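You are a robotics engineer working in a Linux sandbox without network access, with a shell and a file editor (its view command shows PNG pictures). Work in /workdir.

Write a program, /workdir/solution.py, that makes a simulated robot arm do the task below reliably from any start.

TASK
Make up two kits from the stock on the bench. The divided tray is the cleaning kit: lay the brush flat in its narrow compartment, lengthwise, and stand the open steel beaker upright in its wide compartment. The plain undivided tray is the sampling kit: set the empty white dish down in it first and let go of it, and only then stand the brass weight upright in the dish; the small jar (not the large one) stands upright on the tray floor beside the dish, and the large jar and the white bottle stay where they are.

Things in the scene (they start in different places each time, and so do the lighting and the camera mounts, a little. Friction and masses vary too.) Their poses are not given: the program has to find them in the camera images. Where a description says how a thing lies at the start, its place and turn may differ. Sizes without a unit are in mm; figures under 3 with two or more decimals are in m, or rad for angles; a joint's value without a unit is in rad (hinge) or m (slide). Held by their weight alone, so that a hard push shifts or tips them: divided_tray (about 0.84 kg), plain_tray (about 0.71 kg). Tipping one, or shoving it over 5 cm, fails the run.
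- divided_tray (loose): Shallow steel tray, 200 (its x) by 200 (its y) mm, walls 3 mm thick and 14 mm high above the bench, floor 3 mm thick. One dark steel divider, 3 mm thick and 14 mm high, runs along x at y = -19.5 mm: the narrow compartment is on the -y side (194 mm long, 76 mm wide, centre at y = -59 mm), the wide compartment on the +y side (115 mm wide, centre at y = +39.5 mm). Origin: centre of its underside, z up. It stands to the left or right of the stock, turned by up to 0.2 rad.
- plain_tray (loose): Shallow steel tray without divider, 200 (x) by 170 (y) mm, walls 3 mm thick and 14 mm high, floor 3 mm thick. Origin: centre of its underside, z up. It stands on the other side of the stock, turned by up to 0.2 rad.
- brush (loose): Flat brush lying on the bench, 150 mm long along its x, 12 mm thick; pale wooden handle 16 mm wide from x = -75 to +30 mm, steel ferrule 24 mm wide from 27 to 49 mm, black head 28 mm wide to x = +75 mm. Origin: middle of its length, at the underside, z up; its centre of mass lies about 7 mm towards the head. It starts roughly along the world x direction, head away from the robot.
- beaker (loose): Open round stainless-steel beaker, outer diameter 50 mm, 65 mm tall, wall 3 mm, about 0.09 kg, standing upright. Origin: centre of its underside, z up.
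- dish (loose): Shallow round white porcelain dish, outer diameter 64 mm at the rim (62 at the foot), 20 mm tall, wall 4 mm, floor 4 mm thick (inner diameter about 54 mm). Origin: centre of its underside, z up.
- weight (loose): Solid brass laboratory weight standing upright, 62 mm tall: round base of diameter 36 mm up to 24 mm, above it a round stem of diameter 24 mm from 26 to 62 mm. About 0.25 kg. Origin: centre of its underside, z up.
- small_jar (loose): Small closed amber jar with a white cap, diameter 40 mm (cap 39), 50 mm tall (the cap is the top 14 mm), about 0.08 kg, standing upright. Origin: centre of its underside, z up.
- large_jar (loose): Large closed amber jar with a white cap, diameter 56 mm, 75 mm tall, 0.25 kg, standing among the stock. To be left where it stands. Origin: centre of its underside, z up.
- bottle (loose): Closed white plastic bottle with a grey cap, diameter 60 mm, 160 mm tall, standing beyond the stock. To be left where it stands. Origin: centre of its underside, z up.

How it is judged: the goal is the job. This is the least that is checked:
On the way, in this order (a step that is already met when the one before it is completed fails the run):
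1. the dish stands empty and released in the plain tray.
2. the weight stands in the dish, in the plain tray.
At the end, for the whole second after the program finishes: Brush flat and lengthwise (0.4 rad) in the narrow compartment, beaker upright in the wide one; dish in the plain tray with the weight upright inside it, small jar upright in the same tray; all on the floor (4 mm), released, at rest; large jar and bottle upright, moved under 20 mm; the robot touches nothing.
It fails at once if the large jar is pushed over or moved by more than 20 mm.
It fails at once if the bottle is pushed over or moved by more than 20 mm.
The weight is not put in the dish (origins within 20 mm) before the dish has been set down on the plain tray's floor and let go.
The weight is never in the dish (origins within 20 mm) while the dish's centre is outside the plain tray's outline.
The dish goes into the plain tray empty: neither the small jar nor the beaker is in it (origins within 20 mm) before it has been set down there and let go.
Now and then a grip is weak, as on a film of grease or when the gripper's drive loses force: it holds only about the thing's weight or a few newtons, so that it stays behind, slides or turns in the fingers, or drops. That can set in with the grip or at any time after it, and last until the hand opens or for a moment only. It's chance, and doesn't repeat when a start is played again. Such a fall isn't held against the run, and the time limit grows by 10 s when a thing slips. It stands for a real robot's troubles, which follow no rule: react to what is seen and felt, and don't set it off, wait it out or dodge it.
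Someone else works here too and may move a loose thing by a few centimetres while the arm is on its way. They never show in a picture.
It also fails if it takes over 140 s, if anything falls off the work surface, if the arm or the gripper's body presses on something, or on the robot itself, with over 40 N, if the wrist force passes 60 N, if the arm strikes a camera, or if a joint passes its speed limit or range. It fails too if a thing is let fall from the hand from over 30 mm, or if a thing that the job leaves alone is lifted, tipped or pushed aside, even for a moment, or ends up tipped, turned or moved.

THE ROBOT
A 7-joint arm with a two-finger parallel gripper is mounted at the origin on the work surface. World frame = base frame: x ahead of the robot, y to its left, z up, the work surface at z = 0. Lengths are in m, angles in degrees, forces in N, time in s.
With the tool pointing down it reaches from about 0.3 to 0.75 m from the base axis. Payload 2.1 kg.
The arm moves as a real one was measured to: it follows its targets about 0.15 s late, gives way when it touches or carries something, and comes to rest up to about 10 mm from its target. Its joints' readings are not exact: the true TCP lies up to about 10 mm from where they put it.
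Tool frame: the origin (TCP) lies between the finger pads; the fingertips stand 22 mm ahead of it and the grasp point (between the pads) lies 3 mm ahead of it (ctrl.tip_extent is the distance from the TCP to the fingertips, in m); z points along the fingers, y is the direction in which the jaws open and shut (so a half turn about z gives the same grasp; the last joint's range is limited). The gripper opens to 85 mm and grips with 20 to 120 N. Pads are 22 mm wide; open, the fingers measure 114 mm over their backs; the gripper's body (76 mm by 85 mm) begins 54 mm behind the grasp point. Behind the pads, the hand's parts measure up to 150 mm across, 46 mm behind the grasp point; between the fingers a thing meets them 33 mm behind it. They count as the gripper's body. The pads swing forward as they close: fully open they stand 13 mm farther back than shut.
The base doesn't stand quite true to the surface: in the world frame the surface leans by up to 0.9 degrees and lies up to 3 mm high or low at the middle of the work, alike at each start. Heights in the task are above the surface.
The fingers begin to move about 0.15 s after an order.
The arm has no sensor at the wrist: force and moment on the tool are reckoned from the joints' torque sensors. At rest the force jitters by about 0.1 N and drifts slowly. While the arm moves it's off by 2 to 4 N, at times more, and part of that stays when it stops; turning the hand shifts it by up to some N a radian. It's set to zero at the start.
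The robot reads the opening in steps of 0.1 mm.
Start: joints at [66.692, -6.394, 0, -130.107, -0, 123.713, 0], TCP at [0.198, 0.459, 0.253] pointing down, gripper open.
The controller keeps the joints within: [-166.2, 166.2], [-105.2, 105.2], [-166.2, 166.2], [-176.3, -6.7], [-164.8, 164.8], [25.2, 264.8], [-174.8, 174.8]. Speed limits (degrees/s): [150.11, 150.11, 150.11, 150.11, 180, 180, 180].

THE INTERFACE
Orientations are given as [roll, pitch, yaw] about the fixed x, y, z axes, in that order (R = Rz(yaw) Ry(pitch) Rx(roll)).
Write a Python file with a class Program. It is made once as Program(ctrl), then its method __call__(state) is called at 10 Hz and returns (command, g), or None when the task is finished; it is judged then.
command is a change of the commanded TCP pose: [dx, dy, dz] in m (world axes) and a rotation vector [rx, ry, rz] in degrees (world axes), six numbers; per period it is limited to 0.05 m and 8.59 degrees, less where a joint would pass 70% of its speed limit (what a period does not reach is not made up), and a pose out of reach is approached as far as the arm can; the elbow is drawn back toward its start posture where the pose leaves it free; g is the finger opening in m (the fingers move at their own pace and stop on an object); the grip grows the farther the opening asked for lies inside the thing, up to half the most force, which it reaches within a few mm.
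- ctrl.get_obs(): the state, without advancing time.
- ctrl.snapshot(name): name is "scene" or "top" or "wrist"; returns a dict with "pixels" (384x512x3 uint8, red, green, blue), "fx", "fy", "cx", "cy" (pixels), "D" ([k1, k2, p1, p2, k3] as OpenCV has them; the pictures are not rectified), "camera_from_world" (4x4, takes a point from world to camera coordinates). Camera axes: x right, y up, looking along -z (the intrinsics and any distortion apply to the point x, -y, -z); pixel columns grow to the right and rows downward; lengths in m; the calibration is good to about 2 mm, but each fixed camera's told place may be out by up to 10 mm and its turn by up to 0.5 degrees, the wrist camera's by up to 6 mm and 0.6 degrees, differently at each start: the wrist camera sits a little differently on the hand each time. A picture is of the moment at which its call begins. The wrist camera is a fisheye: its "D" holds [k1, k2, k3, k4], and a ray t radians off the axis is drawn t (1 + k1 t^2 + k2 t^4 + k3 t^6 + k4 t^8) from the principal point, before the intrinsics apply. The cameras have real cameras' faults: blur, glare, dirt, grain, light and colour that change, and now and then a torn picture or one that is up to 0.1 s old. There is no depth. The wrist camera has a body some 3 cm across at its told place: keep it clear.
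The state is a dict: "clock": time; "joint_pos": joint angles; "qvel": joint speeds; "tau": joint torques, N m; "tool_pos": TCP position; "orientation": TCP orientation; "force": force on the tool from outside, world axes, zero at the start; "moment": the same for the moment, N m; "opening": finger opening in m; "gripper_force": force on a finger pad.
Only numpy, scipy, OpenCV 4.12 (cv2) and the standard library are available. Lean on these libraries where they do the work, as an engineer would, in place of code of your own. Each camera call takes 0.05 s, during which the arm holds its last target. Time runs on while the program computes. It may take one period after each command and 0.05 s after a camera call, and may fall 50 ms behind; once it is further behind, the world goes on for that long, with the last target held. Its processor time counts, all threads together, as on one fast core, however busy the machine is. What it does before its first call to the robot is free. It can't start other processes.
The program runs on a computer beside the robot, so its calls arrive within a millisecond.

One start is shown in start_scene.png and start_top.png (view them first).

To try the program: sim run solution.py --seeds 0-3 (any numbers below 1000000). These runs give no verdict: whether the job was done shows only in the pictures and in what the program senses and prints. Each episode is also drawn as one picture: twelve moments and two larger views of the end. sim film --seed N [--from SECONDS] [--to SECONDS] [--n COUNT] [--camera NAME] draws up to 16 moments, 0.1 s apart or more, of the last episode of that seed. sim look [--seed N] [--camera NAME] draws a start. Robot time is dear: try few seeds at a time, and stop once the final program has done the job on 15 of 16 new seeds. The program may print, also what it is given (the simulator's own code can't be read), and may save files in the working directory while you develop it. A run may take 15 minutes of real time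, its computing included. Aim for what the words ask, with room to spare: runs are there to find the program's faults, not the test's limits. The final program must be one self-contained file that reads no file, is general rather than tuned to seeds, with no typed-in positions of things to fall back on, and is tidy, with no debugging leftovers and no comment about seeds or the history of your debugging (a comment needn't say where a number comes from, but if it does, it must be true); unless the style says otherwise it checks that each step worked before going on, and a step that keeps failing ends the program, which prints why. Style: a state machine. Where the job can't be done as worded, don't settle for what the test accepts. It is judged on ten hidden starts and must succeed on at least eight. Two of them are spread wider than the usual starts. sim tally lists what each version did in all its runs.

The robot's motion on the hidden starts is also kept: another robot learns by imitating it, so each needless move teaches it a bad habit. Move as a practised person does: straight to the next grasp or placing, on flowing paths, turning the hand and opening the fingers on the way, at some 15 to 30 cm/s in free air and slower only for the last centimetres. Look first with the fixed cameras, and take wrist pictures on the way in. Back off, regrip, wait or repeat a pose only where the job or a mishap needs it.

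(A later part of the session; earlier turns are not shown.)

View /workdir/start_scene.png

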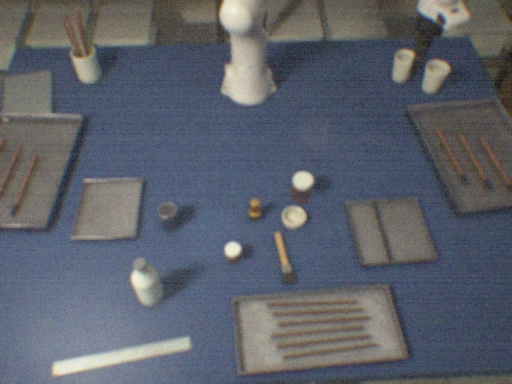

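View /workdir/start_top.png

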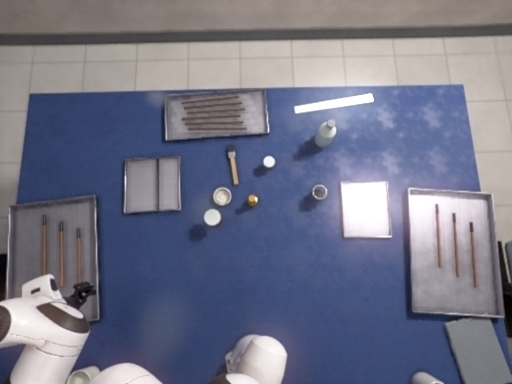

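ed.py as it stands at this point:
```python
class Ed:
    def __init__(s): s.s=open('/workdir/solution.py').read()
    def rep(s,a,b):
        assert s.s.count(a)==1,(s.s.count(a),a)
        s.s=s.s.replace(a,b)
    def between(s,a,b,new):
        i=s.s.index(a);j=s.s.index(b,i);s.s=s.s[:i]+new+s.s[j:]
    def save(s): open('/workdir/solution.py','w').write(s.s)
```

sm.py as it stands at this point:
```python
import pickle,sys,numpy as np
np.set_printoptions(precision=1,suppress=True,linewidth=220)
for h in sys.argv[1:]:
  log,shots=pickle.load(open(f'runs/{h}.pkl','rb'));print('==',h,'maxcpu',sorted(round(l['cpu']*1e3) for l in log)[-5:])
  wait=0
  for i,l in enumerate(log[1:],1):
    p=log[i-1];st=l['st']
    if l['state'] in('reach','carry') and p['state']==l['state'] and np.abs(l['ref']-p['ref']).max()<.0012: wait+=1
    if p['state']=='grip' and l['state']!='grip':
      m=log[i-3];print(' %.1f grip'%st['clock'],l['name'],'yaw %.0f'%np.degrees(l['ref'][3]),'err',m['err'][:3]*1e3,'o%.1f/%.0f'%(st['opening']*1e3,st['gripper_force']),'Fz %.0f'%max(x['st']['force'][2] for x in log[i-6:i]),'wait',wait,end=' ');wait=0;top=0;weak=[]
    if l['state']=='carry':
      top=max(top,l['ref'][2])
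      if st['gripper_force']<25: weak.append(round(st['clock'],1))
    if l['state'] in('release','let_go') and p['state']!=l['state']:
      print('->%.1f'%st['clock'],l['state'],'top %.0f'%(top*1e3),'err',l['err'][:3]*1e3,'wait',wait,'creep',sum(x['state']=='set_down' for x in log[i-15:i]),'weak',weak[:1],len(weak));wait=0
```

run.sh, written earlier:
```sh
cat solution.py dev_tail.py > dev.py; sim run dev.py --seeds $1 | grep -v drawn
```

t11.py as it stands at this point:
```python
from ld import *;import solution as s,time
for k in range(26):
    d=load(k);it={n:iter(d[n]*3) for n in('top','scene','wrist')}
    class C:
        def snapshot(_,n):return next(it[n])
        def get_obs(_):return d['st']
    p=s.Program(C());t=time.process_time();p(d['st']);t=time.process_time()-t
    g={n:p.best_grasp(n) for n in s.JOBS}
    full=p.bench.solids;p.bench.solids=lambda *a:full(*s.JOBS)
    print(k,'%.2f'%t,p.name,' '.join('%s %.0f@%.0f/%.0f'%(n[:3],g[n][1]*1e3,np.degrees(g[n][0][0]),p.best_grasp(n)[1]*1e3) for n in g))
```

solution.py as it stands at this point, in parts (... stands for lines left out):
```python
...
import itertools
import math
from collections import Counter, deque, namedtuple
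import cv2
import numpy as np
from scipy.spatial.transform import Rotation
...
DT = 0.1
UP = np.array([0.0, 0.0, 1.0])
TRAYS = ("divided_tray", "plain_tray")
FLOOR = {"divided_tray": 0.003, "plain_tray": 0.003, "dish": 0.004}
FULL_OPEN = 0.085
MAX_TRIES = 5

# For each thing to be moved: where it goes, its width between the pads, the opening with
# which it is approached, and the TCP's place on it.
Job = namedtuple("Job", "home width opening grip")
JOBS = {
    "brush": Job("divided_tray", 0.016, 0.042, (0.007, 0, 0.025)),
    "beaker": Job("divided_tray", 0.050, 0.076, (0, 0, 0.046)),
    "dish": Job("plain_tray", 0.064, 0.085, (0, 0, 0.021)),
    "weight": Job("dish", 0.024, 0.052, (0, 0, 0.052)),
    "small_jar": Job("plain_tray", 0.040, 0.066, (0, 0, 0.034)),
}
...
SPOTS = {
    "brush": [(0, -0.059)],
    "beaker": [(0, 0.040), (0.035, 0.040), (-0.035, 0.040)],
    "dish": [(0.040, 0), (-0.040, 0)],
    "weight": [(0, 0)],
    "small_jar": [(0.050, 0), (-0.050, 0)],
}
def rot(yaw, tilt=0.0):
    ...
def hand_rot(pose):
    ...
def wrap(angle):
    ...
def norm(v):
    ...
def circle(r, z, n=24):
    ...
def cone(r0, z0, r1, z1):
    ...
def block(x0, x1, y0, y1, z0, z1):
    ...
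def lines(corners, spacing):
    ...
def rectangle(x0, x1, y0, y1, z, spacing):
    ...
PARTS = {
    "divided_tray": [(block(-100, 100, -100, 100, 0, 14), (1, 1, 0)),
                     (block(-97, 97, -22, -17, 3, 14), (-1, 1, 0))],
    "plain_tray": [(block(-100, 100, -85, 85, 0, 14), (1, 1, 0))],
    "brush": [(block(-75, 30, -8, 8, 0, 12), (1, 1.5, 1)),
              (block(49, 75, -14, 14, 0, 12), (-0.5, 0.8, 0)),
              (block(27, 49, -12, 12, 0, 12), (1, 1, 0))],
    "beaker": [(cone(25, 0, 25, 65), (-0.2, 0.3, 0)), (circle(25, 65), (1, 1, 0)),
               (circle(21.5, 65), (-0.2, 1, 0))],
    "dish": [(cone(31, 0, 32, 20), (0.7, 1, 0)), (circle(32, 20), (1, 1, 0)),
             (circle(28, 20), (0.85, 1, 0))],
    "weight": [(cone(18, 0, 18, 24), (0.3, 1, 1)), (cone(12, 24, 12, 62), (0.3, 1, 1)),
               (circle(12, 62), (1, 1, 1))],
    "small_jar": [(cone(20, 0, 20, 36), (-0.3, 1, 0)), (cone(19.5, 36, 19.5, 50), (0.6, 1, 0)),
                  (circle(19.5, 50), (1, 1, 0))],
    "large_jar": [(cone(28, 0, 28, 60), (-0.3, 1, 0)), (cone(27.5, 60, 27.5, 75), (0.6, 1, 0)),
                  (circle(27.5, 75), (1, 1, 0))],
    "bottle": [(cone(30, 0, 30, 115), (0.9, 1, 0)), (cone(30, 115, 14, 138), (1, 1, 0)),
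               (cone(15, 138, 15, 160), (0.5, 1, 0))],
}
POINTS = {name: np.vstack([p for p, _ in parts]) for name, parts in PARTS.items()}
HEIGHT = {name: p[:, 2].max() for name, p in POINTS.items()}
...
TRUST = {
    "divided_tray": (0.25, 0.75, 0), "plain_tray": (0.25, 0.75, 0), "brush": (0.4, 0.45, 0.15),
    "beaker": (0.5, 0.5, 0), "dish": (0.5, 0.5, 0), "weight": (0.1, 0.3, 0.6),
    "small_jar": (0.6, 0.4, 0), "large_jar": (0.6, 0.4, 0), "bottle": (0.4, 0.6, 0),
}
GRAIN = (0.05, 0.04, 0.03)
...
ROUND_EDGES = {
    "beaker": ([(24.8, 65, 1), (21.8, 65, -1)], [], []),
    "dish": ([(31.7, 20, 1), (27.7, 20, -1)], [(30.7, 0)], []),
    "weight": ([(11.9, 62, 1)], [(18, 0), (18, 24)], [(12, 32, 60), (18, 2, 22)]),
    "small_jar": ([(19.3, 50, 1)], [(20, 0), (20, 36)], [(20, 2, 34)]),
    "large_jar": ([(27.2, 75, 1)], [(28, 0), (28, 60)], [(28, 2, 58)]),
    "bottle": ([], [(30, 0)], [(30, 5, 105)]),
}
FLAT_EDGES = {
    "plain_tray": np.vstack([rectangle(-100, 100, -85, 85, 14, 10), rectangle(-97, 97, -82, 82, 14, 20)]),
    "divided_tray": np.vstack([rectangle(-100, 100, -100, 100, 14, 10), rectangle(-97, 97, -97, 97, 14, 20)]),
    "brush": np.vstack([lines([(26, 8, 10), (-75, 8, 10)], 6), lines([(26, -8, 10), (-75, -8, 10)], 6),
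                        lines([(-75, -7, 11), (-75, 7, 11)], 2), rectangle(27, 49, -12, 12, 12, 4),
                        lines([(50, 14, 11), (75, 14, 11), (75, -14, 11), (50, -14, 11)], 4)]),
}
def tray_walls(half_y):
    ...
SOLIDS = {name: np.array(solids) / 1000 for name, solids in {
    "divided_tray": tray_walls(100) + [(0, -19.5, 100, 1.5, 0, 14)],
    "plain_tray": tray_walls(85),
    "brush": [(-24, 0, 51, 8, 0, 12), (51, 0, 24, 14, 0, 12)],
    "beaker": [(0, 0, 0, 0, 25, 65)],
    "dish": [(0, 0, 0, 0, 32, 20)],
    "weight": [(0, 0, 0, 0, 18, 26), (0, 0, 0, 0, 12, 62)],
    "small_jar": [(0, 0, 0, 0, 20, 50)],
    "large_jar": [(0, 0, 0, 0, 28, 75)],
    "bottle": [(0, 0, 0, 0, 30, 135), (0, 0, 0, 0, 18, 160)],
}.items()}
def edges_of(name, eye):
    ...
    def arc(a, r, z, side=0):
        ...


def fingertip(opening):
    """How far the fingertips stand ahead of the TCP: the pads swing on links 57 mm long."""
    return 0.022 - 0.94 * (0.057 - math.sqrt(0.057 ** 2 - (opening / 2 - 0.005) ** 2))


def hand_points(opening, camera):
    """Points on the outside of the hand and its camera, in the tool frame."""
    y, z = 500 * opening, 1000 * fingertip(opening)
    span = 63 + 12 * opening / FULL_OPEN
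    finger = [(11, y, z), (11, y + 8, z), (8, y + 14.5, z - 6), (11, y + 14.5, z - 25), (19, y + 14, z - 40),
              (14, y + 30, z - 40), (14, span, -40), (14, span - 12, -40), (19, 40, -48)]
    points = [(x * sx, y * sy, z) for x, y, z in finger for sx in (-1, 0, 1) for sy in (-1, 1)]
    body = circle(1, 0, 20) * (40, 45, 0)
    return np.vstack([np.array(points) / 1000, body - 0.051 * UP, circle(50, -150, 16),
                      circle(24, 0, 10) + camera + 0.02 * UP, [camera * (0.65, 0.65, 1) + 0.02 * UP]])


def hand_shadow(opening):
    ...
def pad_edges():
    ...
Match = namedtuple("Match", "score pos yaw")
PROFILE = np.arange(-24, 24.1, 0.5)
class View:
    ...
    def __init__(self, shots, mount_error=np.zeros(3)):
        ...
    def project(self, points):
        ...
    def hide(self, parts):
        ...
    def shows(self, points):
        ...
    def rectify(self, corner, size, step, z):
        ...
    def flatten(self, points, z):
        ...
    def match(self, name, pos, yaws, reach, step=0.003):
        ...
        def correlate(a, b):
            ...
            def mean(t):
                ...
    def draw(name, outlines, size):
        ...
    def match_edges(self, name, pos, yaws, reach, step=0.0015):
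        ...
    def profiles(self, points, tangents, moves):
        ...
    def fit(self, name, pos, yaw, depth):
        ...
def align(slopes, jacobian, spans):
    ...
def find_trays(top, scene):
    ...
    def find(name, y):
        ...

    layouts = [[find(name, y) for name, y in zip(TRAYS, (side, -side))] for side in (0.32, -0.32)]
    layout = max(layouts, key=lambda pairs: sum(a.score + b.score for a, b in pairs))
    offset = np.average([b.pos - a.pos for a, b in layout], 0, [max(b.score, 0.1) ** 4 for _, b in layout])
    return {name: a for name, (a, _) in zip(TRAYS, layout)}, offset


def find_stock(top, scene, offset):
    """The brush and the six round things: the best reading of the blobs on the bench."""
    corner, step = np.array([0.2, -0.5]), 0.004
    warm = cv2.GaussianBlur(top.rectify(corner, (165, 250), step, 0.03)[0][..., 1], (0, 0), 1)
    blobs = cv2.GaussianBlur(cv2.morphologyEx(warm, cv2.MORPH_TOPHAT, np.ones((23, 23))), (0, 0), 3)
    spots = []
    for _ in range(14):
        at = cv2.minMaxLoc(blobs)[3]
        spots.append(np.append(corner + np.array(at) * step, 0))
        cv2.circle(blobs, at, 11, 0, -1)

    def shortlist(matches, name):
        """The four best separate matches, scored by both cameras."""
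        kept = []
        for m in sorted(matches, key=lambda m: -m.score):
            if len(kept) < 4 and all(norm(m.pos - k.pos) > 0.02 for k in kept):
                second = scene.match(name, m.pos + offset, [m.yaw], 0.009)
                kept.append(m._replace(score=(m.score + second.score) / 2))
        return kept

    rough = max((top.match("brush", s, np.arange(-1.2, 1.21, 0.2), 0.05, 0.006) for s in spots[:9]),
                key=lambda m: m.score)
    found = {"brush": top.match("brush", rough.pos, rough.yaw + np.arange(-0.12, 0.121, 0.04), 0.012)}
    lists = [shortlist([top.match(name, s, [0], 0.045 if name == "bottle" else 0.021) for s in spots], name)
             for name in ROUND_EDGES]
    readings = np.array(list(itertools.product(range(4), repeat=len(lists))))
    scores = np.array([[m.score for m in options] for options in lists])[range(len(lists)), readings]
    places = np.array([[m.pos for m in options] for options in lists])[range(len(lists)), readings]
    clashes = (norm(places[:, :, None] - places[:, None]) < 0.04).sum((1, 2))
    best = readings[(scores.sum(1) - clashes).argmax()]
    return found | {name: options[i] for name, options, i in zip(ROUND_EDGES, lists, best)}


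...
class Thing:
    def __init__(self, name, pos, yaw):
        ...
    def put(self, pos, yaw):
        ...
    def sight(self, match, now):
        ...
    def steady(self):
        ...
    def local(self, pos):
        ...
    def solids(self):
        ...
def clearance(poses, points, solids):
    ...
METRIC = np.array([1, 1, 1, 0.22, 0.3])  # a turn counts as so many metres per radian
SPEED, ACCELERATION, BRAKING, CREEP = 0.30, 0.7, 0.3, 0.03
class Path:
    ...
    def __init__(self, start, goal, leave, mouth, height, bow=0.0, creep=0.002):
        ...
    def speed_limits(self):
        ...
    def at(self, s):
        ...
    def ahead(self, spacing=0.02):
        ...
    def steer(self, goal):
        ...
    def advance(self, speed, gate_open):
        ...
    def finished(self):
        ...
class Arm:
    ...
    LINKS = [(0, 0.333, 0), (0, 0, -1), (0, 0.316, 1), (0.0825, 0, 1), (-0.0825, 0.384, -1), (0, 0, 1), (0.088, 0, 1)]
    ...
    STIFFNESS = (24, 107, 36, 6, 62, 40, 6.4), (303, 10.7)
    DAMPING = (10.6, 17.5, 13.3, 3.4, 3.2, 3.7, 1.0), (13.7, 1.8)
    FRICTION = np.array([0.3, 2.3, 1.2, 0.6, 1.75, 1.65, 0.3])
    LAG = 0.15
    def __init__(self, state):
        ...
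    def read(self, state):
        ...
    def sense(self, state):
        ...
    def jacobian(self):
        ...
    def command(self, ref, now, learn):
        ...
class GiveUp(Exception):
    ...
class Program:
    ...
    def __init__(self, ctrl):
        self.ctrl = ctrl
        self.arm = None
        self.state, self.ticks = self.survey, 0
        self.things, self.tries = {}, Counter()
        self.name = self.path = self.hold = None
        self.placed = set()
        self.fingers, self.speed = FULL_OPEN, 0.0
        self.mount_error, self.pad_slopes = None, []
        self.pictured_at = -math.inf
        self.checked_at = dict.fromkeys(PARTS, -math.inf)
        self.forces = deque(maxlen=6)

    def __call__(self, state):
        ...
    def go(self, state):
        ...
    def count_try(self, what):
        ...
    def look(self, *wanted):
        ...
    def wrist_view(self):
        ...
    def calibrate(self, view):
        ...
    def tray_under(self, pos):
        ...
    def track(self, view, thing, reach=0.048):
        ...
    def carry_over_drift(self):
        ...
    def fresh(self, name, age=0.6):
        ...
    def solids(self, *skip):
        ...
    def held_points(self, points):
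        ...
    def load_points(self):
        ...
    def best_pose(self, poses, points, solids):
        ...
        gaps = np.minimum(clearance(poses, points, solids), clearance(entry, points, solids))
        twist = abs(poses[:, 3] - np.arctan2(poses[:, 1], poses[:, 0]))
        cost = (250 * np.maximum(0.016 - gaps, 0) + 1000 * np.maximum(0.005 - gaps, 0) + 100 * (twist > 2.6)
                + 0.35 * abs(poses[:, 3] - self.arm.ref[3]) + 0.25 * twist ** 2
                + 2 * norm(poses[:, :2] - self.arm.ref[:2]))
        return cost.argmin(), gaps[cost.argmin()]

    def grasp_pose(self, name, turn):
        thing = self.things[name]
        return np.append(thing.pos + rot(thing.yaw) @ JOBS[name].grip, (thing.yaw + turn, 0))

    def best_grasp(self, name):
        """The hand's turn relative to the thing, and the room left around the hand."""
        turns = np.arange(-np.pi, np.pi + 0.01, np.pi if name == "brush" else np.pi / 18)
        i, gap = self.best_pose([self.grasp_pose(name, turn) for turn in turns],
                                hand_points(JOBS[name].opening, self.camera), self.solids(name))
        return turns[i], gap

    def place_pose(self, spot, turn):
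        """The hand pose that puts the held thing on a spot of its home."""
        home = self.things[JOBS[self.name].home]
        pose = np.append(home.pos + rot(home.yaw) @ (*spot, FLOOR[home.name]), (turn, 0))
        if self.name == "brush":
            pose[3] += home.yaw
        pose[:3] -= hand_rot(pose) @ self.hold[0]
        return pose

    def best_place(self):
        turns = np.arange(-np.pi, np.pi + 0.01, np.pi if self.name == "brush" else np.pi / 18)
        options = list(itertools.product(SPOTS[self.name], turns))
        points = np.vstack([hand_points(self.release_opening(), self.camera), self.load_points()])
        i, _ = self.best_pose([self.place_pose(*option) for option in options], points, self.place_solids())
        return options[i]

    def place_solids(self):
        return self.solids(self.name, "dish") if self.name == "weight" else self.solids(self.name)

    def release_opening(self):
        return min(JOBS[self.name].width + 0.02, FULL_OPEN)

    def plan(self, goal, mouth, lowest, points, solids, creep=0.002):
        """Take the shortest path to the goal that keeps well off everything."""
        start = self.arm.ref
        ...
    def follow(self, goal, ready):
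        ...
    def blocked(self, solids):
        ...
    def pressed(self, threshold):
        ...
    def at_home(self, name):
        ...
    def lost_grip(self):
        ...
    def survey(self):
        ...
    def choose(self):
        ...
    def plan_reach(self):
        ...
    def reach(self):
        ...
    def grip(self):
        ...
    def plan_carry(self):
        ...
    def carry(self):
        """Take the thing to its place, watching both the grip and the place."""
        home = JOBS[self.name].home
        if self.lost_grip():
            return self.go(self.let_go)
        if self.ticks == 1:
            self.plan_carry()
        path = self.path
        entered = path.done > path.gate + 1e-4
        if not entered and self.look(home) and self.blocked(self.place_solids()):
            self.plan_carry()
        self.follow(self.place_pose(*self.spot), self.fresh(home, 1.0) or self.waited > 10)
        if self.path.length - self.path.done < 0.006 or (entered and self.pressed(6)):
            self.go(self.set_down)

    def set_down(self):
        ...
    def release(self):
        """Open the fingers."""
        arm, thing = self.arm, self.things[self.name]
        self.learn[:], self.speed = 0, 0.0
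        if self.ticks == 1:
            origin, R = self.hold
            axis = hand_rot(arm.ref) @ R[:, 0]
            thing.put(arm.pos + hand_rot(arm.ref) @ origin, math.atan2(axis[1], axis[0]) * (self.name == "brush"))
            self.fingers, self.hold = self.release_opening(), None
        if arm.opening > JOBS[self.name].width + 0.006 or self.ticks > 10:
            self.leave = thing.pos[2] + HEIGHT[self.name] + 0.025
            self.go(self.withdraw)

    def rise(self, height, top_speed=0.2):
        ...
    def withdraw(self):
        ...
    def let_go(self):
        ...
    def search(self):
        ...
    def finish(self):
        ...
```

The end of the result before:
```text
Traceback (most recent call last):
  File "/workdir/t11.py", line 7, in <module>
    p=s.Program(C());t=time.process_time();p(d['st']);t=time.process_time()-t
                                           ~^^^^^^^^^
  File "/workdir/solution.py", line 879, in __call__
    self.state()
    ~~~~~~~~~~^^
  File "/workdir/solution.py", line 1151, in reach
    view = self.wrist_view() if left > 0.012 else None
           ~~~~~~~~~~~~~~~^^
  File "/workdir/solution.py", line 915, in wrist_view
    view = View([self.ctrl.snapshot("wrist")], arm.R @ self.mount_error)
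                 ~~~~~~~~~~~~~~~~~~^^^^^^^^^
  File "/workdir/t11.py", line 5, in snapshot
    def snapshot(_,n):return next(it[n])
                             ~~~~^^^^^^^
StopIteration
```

```bash
cd /workdir; wc solution.py; sed -i 's/iter(d\[n\]\*3)/iter(d[n]*9)/' t11.py; python3 t11.py
```

```text
 1305  8151 65494 solution.py
0 1.37 brush bru 30@0/30 bea 30@40/30 dis 27@50/30 wei 26@40/26 sma 23@40/30
1 1.17 small_jar bru 30@0/30 bea 30@10/30 dis 21@60/21 wei 25@20/30 sma 23@40/30
2 1.07 brush bru 30@0/30 bea 26@30/26 dis 30@30/30 wei 30@10/30 sma 16@-30/16
3 1.18 dish bru 30@0/30 bea 30@40/30 dis 30@60/30 wei 30@50/30 sma 18@10/18
4 1.08 dish bru -7@0/-7 bea 30@20/30 dis 20@60/20 wei 30@40/30 sma 30@30/30
5 1.23 dish bru 30@0/30 bea 25@40/25 dis 26@60/26 wei 30@30/30 sma 21@-40/21
6 1.36 small_jar bru 30@0/30 bea 30@50/30 dis 22@20/22 wei 30@60/30 sma 30@60/30
7 1.36 small_jar bru 30@0/30 bea 30@60/30 dis 30@60/30 wei 29@30/29 sma 30@30/30
8 1.12 dish bru 30@0/30 bea 30@40/30 dis 30@20/30 wei 30@60/30 sma 30@20/30
9 1.37 beaker bru 30@0/30 bea 22@50/22 dis 30@20/30 wei 26@40/30 sma 30@40/30
10 1.35 small_jar bru 19@0/19 bea 22@60/22 dis 28@40/28 wei 18@50/18 sma 18@60/18
11 1.38 beaker bru 30@0/30 bea 30@50/30 dis 19@0/30 wei 17@60/17 sma 10@10/11
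12 1.39 beaker bru 30@0/30 bea 25@10/25 dis 22@-40/22 wei 30@50/30 sma 30@40/30
13 1.28 dish bru 30@0/30 bea 30@40/30 dis 30@40/30 wei 25@30/25 sma 30@50/30
14 1.10 beaker bru 28@0/28 bea 17@40/30 dis 30@60/30 wei 20@20/30 sma 20@60/30
15 1.14 brush bru 29@0/29 bea 30@30/30 dis 26@40/30 wei 23@50/30 sma 30@50/30
16 1.25 beaker bru 30@0/30 bea 22@40/30 dis 28@30/28 wei 28@50/30 sma 26@70/30
17 1.12 small_jar bru 30@0/30 bea 30@50/30 dis 30@60/30 wei 30@20/30 sma 30@50/30
18 1.18 dish bru 30@0/30 bea 30@50/30 dis 19@30/30 wei 30@10/30 sma 25@40/30
19 1.33 small_jar bru 30@0/30 bea 30@60/30 dis 30@40/30 wei 30@30/30 sma 30@40/30
20 1.43 small_jar bru 30@0/30 bea 30@20/30 dis 30@10/30 wei 30@20/30 sma 30@40/30
21 1.04 small_jar bru 3@0/30 bea 21@60/21 dis 21@40/21 wei 16@20/30 sma 20@10/30
22 1.06 beaker bru -10@0/-10 bea 24@50/30 dis 18@30/30 wei 30@60/30 sma 17@30/30
23 1.28 beaker bru 30@0/30 bea 23@60/23 dis 23@-20/23 wei 18@20/18 sma 30@40/30
24 1.36 brush bru 30@0/30 bea 30@40/30 dis 30@20/30 wei 23@40/30 sma 30@20/30
25 1.39 dish bru 7@0/7 bea 30@60/30 dis 30@50/30 wei 30@10/30 sma 21@30/21
```

```bash
cd /workdir; python3 - <<'E'
from ed import Ed
e=Ed()
e.between('    span = 63','    points = [(x * sx','''    share = opening / FULL_OPEN
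    knuckle, elbow = np.array([y + 32, z - 51]), np.array([62 + 7 * math.sqrt(share), -65 - 24 * share])
    finger = [(11, y, z), (11, y + 8, z), (8, y + 14.5, z - 6), (11, y + 14.5, z - 25), (19, y + 12, z - 45),
              (14, y + 27, z - 43), (19, 40, -48)] + [(14, *p) for p in np.linspace(knuckle, elbow, 4)]
''')
e.between('# For each thing to be moved','# Things that can topple','''# For each thing to be moved: where it goes, the TCP's height on it, and its grips, the best
# first, each as (place along its x, width between the pads).
Job = namedtuple("Job", "home height grips")
JOBS = {
    "brush": Job("divided_tray", 0.025, [(0.007, 0.016), (-0.012, 0.016), (0.038, 0.024), (-0.03, 0.016), (-0.05, 0.016)]),
    "beaker": Job("divided_tray", 0.046, [(0, 0.050)]),
    "dish": Job("plain_tray", 0.021, [(0, 0.064)]),
    "weight": Job("dish", 0.053, [(0, 0.024)]),
    "small_jar": Job("plain_tray", 0.034, [(0, 0.040)]),
}
Grasp = namedtuple("Grasp", "turn tilt along width")
''')
e.rep('def hand_points(','''def approach_opening(width):
    return min(width + 0.024, FULL_OPEN)


def release_opening(width):
    return min(width + 0.018, FULL_OPEN)


def hand_points(''')
e.between('    def grasp_pose','    def place_pose','''    def grasp_pose(self, name, grasp):
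        thing = self.bench[name]
        if thing.tilt:
            radius, along = TOPPLES[name]
            corner = fingertip(grasp.width) * math.cos(grasp.tilt) + 0.011 * abs(math.sin(grasp.tilt))
            pos = thing.world((0, 0, along)) + max(0.0, corner + 0.005 - radius) * UP
        else:
            pos = thing.world((grasp.along, 0, JOBS[name].height))
        deeper = min(0.003 * self.misses[name], 0.009)
        return np.append(pos - deeper * UP, (thing.yaw + grasp.turn, grasp.tilt))

    def best_grasp(self, name):
        """A grasp for the thing, and the room it leaves around the hand.

        A lying thing is taken with the hand leaning towards its top, so that a quarter turn
        stands it up with the hand leaning the other way.
        """
        if self.bench[name].tilt:
            angles = [(k * np.pi, -lean) for k in (-3, -1, 1, 3) for lean in (0.6, 0.45, 0.8)]
            angles += [(k * np.pi, lean) for k in (-2, 0, 2) for lean in (0.8, 0.95)]
        else:
            angles = [(turn, 0.0) for turn in (HALF_TURNS if name == "brush" else ANY_TURN)]
        gaps = {}
        for grip in JOBS[name].grips:
            grasps = [Grasp(*angle, *grip) for angle in angles]
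            i, gap = self.best_pose([self.grasp_pose(name, grasp) for grasp in grasps],
                                    hand_points(approach_opening(grip[1]), self.camera), self.bench.solids(name))
            gaps[grasps[i]] = gap
            if gap > ROOM:
                break
        return max(gaps.items(), key=lambda item: item[1])

''')
e.rep('WEAK_GRIP =','ROOM = 0.012  # a comfortable gap beside the hand\nHALF_TURNS, ANY_TURN = np.pi * np.arange(-3, 4), np.pi * np.arange(-18, 19) / 18\nWEAK_GRIP =')
e.rep('if gaps[name] > 0.012','if gaps[name] > ROOM')
e.rep('''np.pi * (np.arange(-1, 2) if self.name == "brush" else np.arange(-18, 19) / 18)''','''HALF_TURNS if self.name == "brush" else ANY_TURN''')
e.between('    def release_opening(self)','    def plan(','')
e.rep('''    @property
    def job(self):
        return JOBS[self.name]
''','''    @property
    def width(self):
        return self.grasp.width
''')
e.rep('self.option = None  # the grasp or the place chosen for it','self.grasp = self.place = None')
s=e.s
s=s.replace('self.release_opening()','release_opening(self.width)').replace('self.job.opening','approach_opening(self.width)').replace('self.job.width','self.width').replace('self.job.home','JOBS[self.name].home')
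s=s.replace('self.option, gap = self.best_grasp','self.grasp, gap = self.best_grasp').replace('name, *self.option)','name, self.grasp)').replace('self.option','self.place')
s=s.replace('arm, job, thing = self.arm, self.job, self.thing','arm, thing = self.arm, self.thing').replace('job.width','self.width')
e.s=s
e.rep('''def find_stock(top, scene, offset):
    """The brush and the six round things: the best reading of the blobs on the bench."""
    corner, step = np.array([0.2, -0.5]), 0.004
    warm = cv2.GaussianBlur(top.rectify(corner, (165, 250), step, 0.03)[0][..., 1], (0, 0), 1)
''','''def warmth_map(top):
    """The area within reach from above, in which everything is warmer than the blue bench."""
    corner, step = np.array([0.2, -0.5]), 0.004
    return cv2.GaussianBlur(top.rectify(corner, (170, 250), step, 0.03)[0][..., 1], (0, 0), 1), corner, step


def find_clutter(top, found):
    """Large flat things that are no part of the job, as solids to keep off."""
    warm, corner, step = warmth_map(top)
    large = cv2.morphologyEx(warm, cv2.MORPH_OPEN, np.ones((15, 15)))
    large = (large > (np.median(large) + np.percentile(large, 92)) / 2).astype(np.uint8)
    solids = []
    for outline in cv2.findContours(large, cv2.RETR_EXTERNAL, cv2.CHAIN_APPROX_SIMPLE)[0]:
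        box = centre, size, angle = cv2.minAreaRect(outline)
        if all(cv2.pointPolygonTest(cv2.boxPoints(box), (m.pos[:2] - corner) / step, True) < -5 for m in found.values()):
            solids.append((*corner + np.multiply(centre, step), *np.multiply(size, step / 2), 0, 0.035,
                           math.radians(angle)))
    return np.reshape(solids, (-1, 7))


def find_stock(top, scene, offset):
    """The brush and the six round things: the best reading of the blobs on the bench."""
    warm, corner, step = warmth_map(top)
''')
e.rep('def __init__(self, found):','def __init__(self, found, clutter):');e.rep('        self.held = None\n','        self.clutter, self.held = clutter, None\n')
e.rep('np.vstack([t.solids() for t in self.standing(*skip)])','np.vstack([self.clutter] + [t.solids() for t in self.standing(*skip)])')
e.rep('Bench(found)','Bench(found, find_clutter(top, found))')
e.save()
E
sed -i "s/,p.name,/,p.name,(p.bench.clutter*1e3).round().astype(int).tolist(),round(g['brush'][0].along*1e3),/" t11.py; python3 t11.py; bash run.sh 0,3,4,22; python3 sm.py 6d55bc 618645 e88ded c82afb
```

```text
0 1.27 brush [[820, 116, 188, 56, 0, 35, 1571]] 7 bru 30@0/30 bea 30@40/30 dis 28@50/30 wei 19@30/19 sma 23@40/30
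1 1.04 small_jar [[810, 132, 188, 66, 0, 35, 1571]] 7 bru 30@0/30 bea 30@10/30 dis 21@60/21 wei 27@20/30 sma 18@30/30
2 1.05 brush [[822, 120, 192, 54, 0, 35, 1571]] 7 bru 30@0/30 bea 30@30/30 dis 30@30/30 wei 30@10/30 sma 16@-30/16
3 1.32 dish [[812, 116, 192, 64, 0, 35, 1571]] 7 bru 30@0/30 bea 30@40/30 dis 30@60/30 wei 17@20/17 sma 17@30/17
4 1.45 brush [[812, 114, 186, 64, 0, 35, 1571], [860, -248, 48, 16, 0, 35, 1571]] 38 bru 21@0/21 bea 30@20/30 dis 20@60/20 wei 30@40/30 sma 30@30/30
5 1.17 dish [[282, 478, 82, 18, 0, 35, 0], [816, 114, 186, 60, 0, 35, 1571]] 7 bru 30@0/30 bea 25@40/25 dis 26@60/26 wei 30@30/30 sma 14@50/14
6 1.01 small_jar [[812, 116, 188, 64, 0, 35, 1571]] 7 bru 30@0/30 bea 30@50/30 dis 22@20/22 wei 30@60/30 sma 30@60/30
7 1.20 small_jar [[814, 116, 192, 62, 0, 35, 1571]] 7 bru 30@0/30 bea 30@60/30 dis 30@60/30 wei 30@30/30 sma 30@30/30
8 1.34 dish [[818, 112, 188, 58, 0, 35, 1571]] 7 bru 30@0/30 bea 30@40/30 dis 30@20/30 wei 30@60/30 sma 30@20/30
9 1.40 beaker [[822, 120, 188, 54, 0, 35, 1571]] 7 bru 30@0/30 bea 22@50/22 dis 30@20/30 wei 26@40/30 sma 22@40/22
10 1.33 small_jar [[816, 116, 188, 60, 0, 35, 1571]] 7 bru 20@0/20 bea 22@60/22 dis 20@40/20 wei 22@50/22 sma 20@60/20
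11 1.32 beaker [[810, 118, 186, 66, 0, 35, 1571], [862, -232, 36, 14, 0, 35, 1571]] 7 bru 30@0/30 bea 30@50/30 dis 19@0/30 wei 17@60/17 sma 10@10/11
12 1.24 beaker [[818, 122, 190, 58, 0, 35, 1571]] 7 bru 30@0/30 bea 25@10/25 dis 22@-40/22 wei 30@50/30 sma 22@20/22
13 1.30 dish [[822, 122, 190, 54, 0, 35, 1571]] 7 bru 30@0/30 bea 30@40/30 dis 30@40/30 wei 28@30/28 sma 30@50/30
14 1.31 beaker [[814, 128, 192, 62, 0, 35, 1571], [862, -200, 40, 14, 0, 35, 1571]] 7 bru 29@0/29 bea 18@40/30 dis 30@60/30 wei 16@30/30 sma 17@50/30
15 1.12 brush [[816, 122, 190, 60, 0, 35, 1571]] 7 bru 30@0/30 bea 30@30/30 dis 29@40/30 wei 22@50/30 sma 19@30/19
16 1.14 beaker [[814, 110, 190, 62, 0, 35, 1571], [862, -216, 28, 14, 0, 35, 1571]] 7 bru 30@0/30 bea 23@40/30 dis 28@30/28 wei 28@50/30 sma 16@60/30
17 1.21 small_jar [[810, 126, 186, 66, 0, 35, 1571], [862, -224, 28, 14, 0, 35, 1571]] 7 bru 30@0/30 bea 22@20/22 dis 20@60/20 wei 30@20/30 sma 30@50/30
18 1.46 dish [[818, 120, 184, 58, 0, 35, 1571]] 7 bru 30@0/30 bea 28@50/28 dis 19@30/30 wei 30@10/30 sma 25@40/30
19 1.25 small_jar [[818, 130, 186, 58, 0, 35, 1571]] 7 bru 30@0/30 bea 30@60/30 dis 30@40/30 wei 30@30/30 sma 30@40/30
20 1.07 small_jar [[816, 112, 188, 60, 0, 35, 1571]] 7 bru 30@0/30 bea 30@20/30 dis 30@10/30 wei 30@20/30 sma 30@40/30
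21 1.01 brush [[820, 130, 194, 56, 0, 35, 1571]] -50 bru 28@0/30 bea 16@60/16 dis 21@40/21 wei 17@20/30 sma 21@10/30
22 1.14 beaker [[814, 118, 194, 62, 0, 35, 1571]] 38 bru 6@0/6 bea 26@50/30 dis 18@30/30 wei 30@60/30 sma 19@40/30
23 1.43 beaker [[816, 92, 212, 60, 0, 35, 1571], [860, -226, 46, 16, 0, 35, 1571]] 7 bru 30@0/30 bea 22@60/22 dis 23@-20/23 wei 18@20/18 sma 30@40/30
24 1.40 brush [[810, 130, 190, 66, 0, 35, 1571]] 7 bru 30@0/30 bea 18@20/18 dis 30@20/30 wei 22@40/30 sma 30@20/30
25 1.41 dish [[810, 116, 192, 66, 0, 35, 1571], [858, -240, 64, 18, 0, 35, 1571]] 38 bru 30@0/30 bea 30@60/30 dis 30@50/30 wei 30@10/30 sma 23@30/23
seed 0: ran (19.43 s, 2.98 s of it while the program computed)
  peaks (forces smoothed over 0.04 s; joint_speed as a share of its limit): {'wrist_N': 2.22, 'joint_speed': 0.22}
  printed:
    The brush is not held.
    Stopped: could not find the brush in 6 tries
    6d55bc mount [-2.4  2.4  0.4] 0.0 reach:brush | 3.7 grip | 4.4 let_go | 4.7 search | 8.8 search | 10.9 search | 12.6 search | 14.2 search | 15.9 search | 17.6 search
    final {'brush': [-200, -44, -5], 'beaker': [-59, -307, -6], 'dish': [123, 316, 0], 'weight': [164, -128, 0], 'small_jar': [132, 219, 0]}
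seed 3: ran (38.24 s, 0.74 s of it while the program computed)
  peaks (forces smoothed over 0.04 s; joint_speed as a share of its limit): {'wrist_N': 15.44, 'joint_speed': 0.33}; upsets: ['dish was moved 25 mm at 2.2 s']
  printed:
    618645 mount [1.1 0.8 1.1] 0.0 reach:dish | 4.0 grip | 7.5 reach:weight | 10.6 grip | 14.4 reach:beaker | 17.4 grip | 21.6 reach:brush | 23.8 grip | 28.3 reach:small_jar | 31.4 grip | 36.1 finish | 36.8 END
    final {'brush': [1, -57, -18], 'beaker': [41, 40, 1], 'dish': [46, 0, 1], 'weight': [1, 2, 0], 'small_jar': [-47, 0, -2]}
seed 4: ran (43.07 s, 0.87 s of it while the program computed)
  peaks (forces smoothed over 0.04 s; joint_speed as a share of its limit): {'wrist_N': 10.74, 'joint_speed': 0.27}
  printed:
    e88ded mount [ 1.8  0.6 -5.4] 0.0 reach:brush | 5.0 grip | 10.6 reach:dish | 12.8 grip | 18.3 reach:small_jar | 21.5 grip | 25.8 reach:beaker | 28.2 grip | 33.5 reach:weight | 36.6 grip | 41.0 finish | 41.5 END
    final {'brush': [3, -54, 2], 'beaker': [37, 38, 1], 'dish': [41, -3, -1], 'weight': [1, 1, 1], 'small_jar': [-50, -6, 1]}
seed 22: ran (40.08 s, 0.72 s of it while the program computed)
  peaks (forces smoothed over 0.04 s; joint_speed as a share of its limit): {'wrist_N': 12.28, 'joint_speed': 0.35}
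  printed:
    The dish is not held.
    c82afb mount [-1.6  1.1 -2.8] 0.0 reach:beaker | 4.6 grip | 8.5 reach:dish | 10.7 grip | 11.9 let_go | 12.2 search | 12.6 reach:small_jar | 14.1 grip | 18.0 reach:dish | 21.1 grip | 26.0 reach:weight | 28.2 grip | 31.5 reach:brush | 34.5 grip | 38.2 finish | 38.6 END
    final {'brush': [0, -57, 4], 'beaker': [40, 43, 0], 'dish': [-38, -1, 4], 'weight': [3, 3, -1], 'small_jar': [54, -4, 0]}
4 run
== 6d55bc maxcpu [569, 572, 577, 681, 1217]
 4.4 grip brush yaw 50 err [0.1 0.9 1.6] o2.1/0 Fz 0 wait 0 ->4.4 let_go top 0 err [0.7 0.4 1.9] wait 0 creep 0 weak [] 0
== 618645 maxcpu [76, 79, 82, 88, 1309]
 4.5 grip dish yaw 60 err [-1.1  1.1  3.2] o61.9/65 Fz 0 wait 0 ->7.1 release top 78 err [ 1.5  0.4 -2.6] wait 0 creep 5 weak [] 0
 11.1 grip weight yaw 0 err [ 1.2 -0.9  3.4] o21.9/59 Fz -1 wait 0 ->14.0 release top 102 err [-0.4 -3.3 -2.9] wait 0 creep 4 weak [] 0
 17.9 grip beaker yaw 0 err [0.3 0.9 2.7] o49.5/62 Fz -0 wait 0 ->21.2 release top 103 err [-0.7  0.2  0.4] wait 0 creep 4 weak [] 0
 24.3 grip brush yaw -24 err [-0.4 -0.9  0. ] o13.8/60 Fz -0 wait 0 ->27.9 release top 164 err [ 0.6 -0.9  1.1] wait 0 creep 10 weak [] 0
 31.9 grip small_jar yaw 0 err [-0.6 -0.1  1.5] o37.5/60 Fz 1 wait 0 ->35.7 release top 145 err [-0.6  0.1  1.8] wait 0 creep 5 weak [] 0
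== e88ded maxcpu [93, 103, 105, 121, 888]
 5.5 grip brush yaw 2 err [ 2.  -1.6  6.5] o22.2/73 Fz 3 wait 0 ->10.2 release top 83 err [-0.1  0.4 -3.7] wait 11 creep 8 weak [] 0
 13.3 grip dish yaw -10 err [1.  0.6 3.2] o61.1/65 Fz 2 wait 0 ->17.9 release top 135 err [-0.2 -0.8 -2.7] wait 0 creep 4 weak [13.6] 32
 22.0 grip small_jar yaw -10 err [-0.3 -1.7 -0.8] o37.5/60 Fz 3 wait 0 ->25.4 release top 114 err [-0.2  2.4 -3.6] wait 0 creep 7 weak [23.5] 10
 28.7 grip beaker yaw -10 err [-0.7 -0.6  1.2] o49.4/62 Fz 3 wait 0 ->33.1 release top 109 err [-0.4  2.   3.4] wait 0 creep 3 weak [] 0
 37.1 grip weight yaw 0 err [-0.8  0.2  1.4] o21.8/59 Fz 1 wait 0 ->40.6 release top 119 err [ 0.6 -2.4  2.4] wait 0 creep 4 weak [] 0
== c82afb maxcpu [87, 89, 99, 104, 1151]
 5.1 grip beaker yaw 50 err [ 0.9 -0.1  2.4] o49.2/62 Fz 2 wait 0 ->8.1 release top 101 err [ 0.8 -1.5  0.9] wait 0 creep 4 weak [] 0
 11.2 grip dish yaw 20 err [ 1.6 -1.4  2. ] o61.9/65 Fz 3 wait 0 ->11.9 let_go top 116 err [1.9 1.  5.2] wait 0 creep 0 weak [11.8] 1
 14.6 grip small_jar yaw 20 err [ 0.1  0.1 -1.1] o37.4/60 Fz 2 wait 0 ->17.6 release top 97 err [ 1.7 -0.2 -0.7] wait 0 creep 5 weak [] 0
 21.6 grip dish yaw 20 err [-0.5  0.4 -0.1] o61.5/65 Fz 3 wait 0 ->25.1 release top 80 err [ 1.3 -1.3 -2.7] wait 0 creep 4 weak [] 0
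 28.7 grip weight yaw 20 err [-1.6 -1.3  2.8] o21.7/59 Fz 2 wait 0 ->31.1 release top 112 err [2.6 0.9 0.6] wait 0 creep 4 weak [] 0
 35.0 grip brush yaw -13 err [-1.1  2.4  2.8] o23.3/59 Fz 2 wait 0 ->37.8 release top 141 err [ 1.1 -1.1  3.9] wait 0 creep 2 weak [] 0
```

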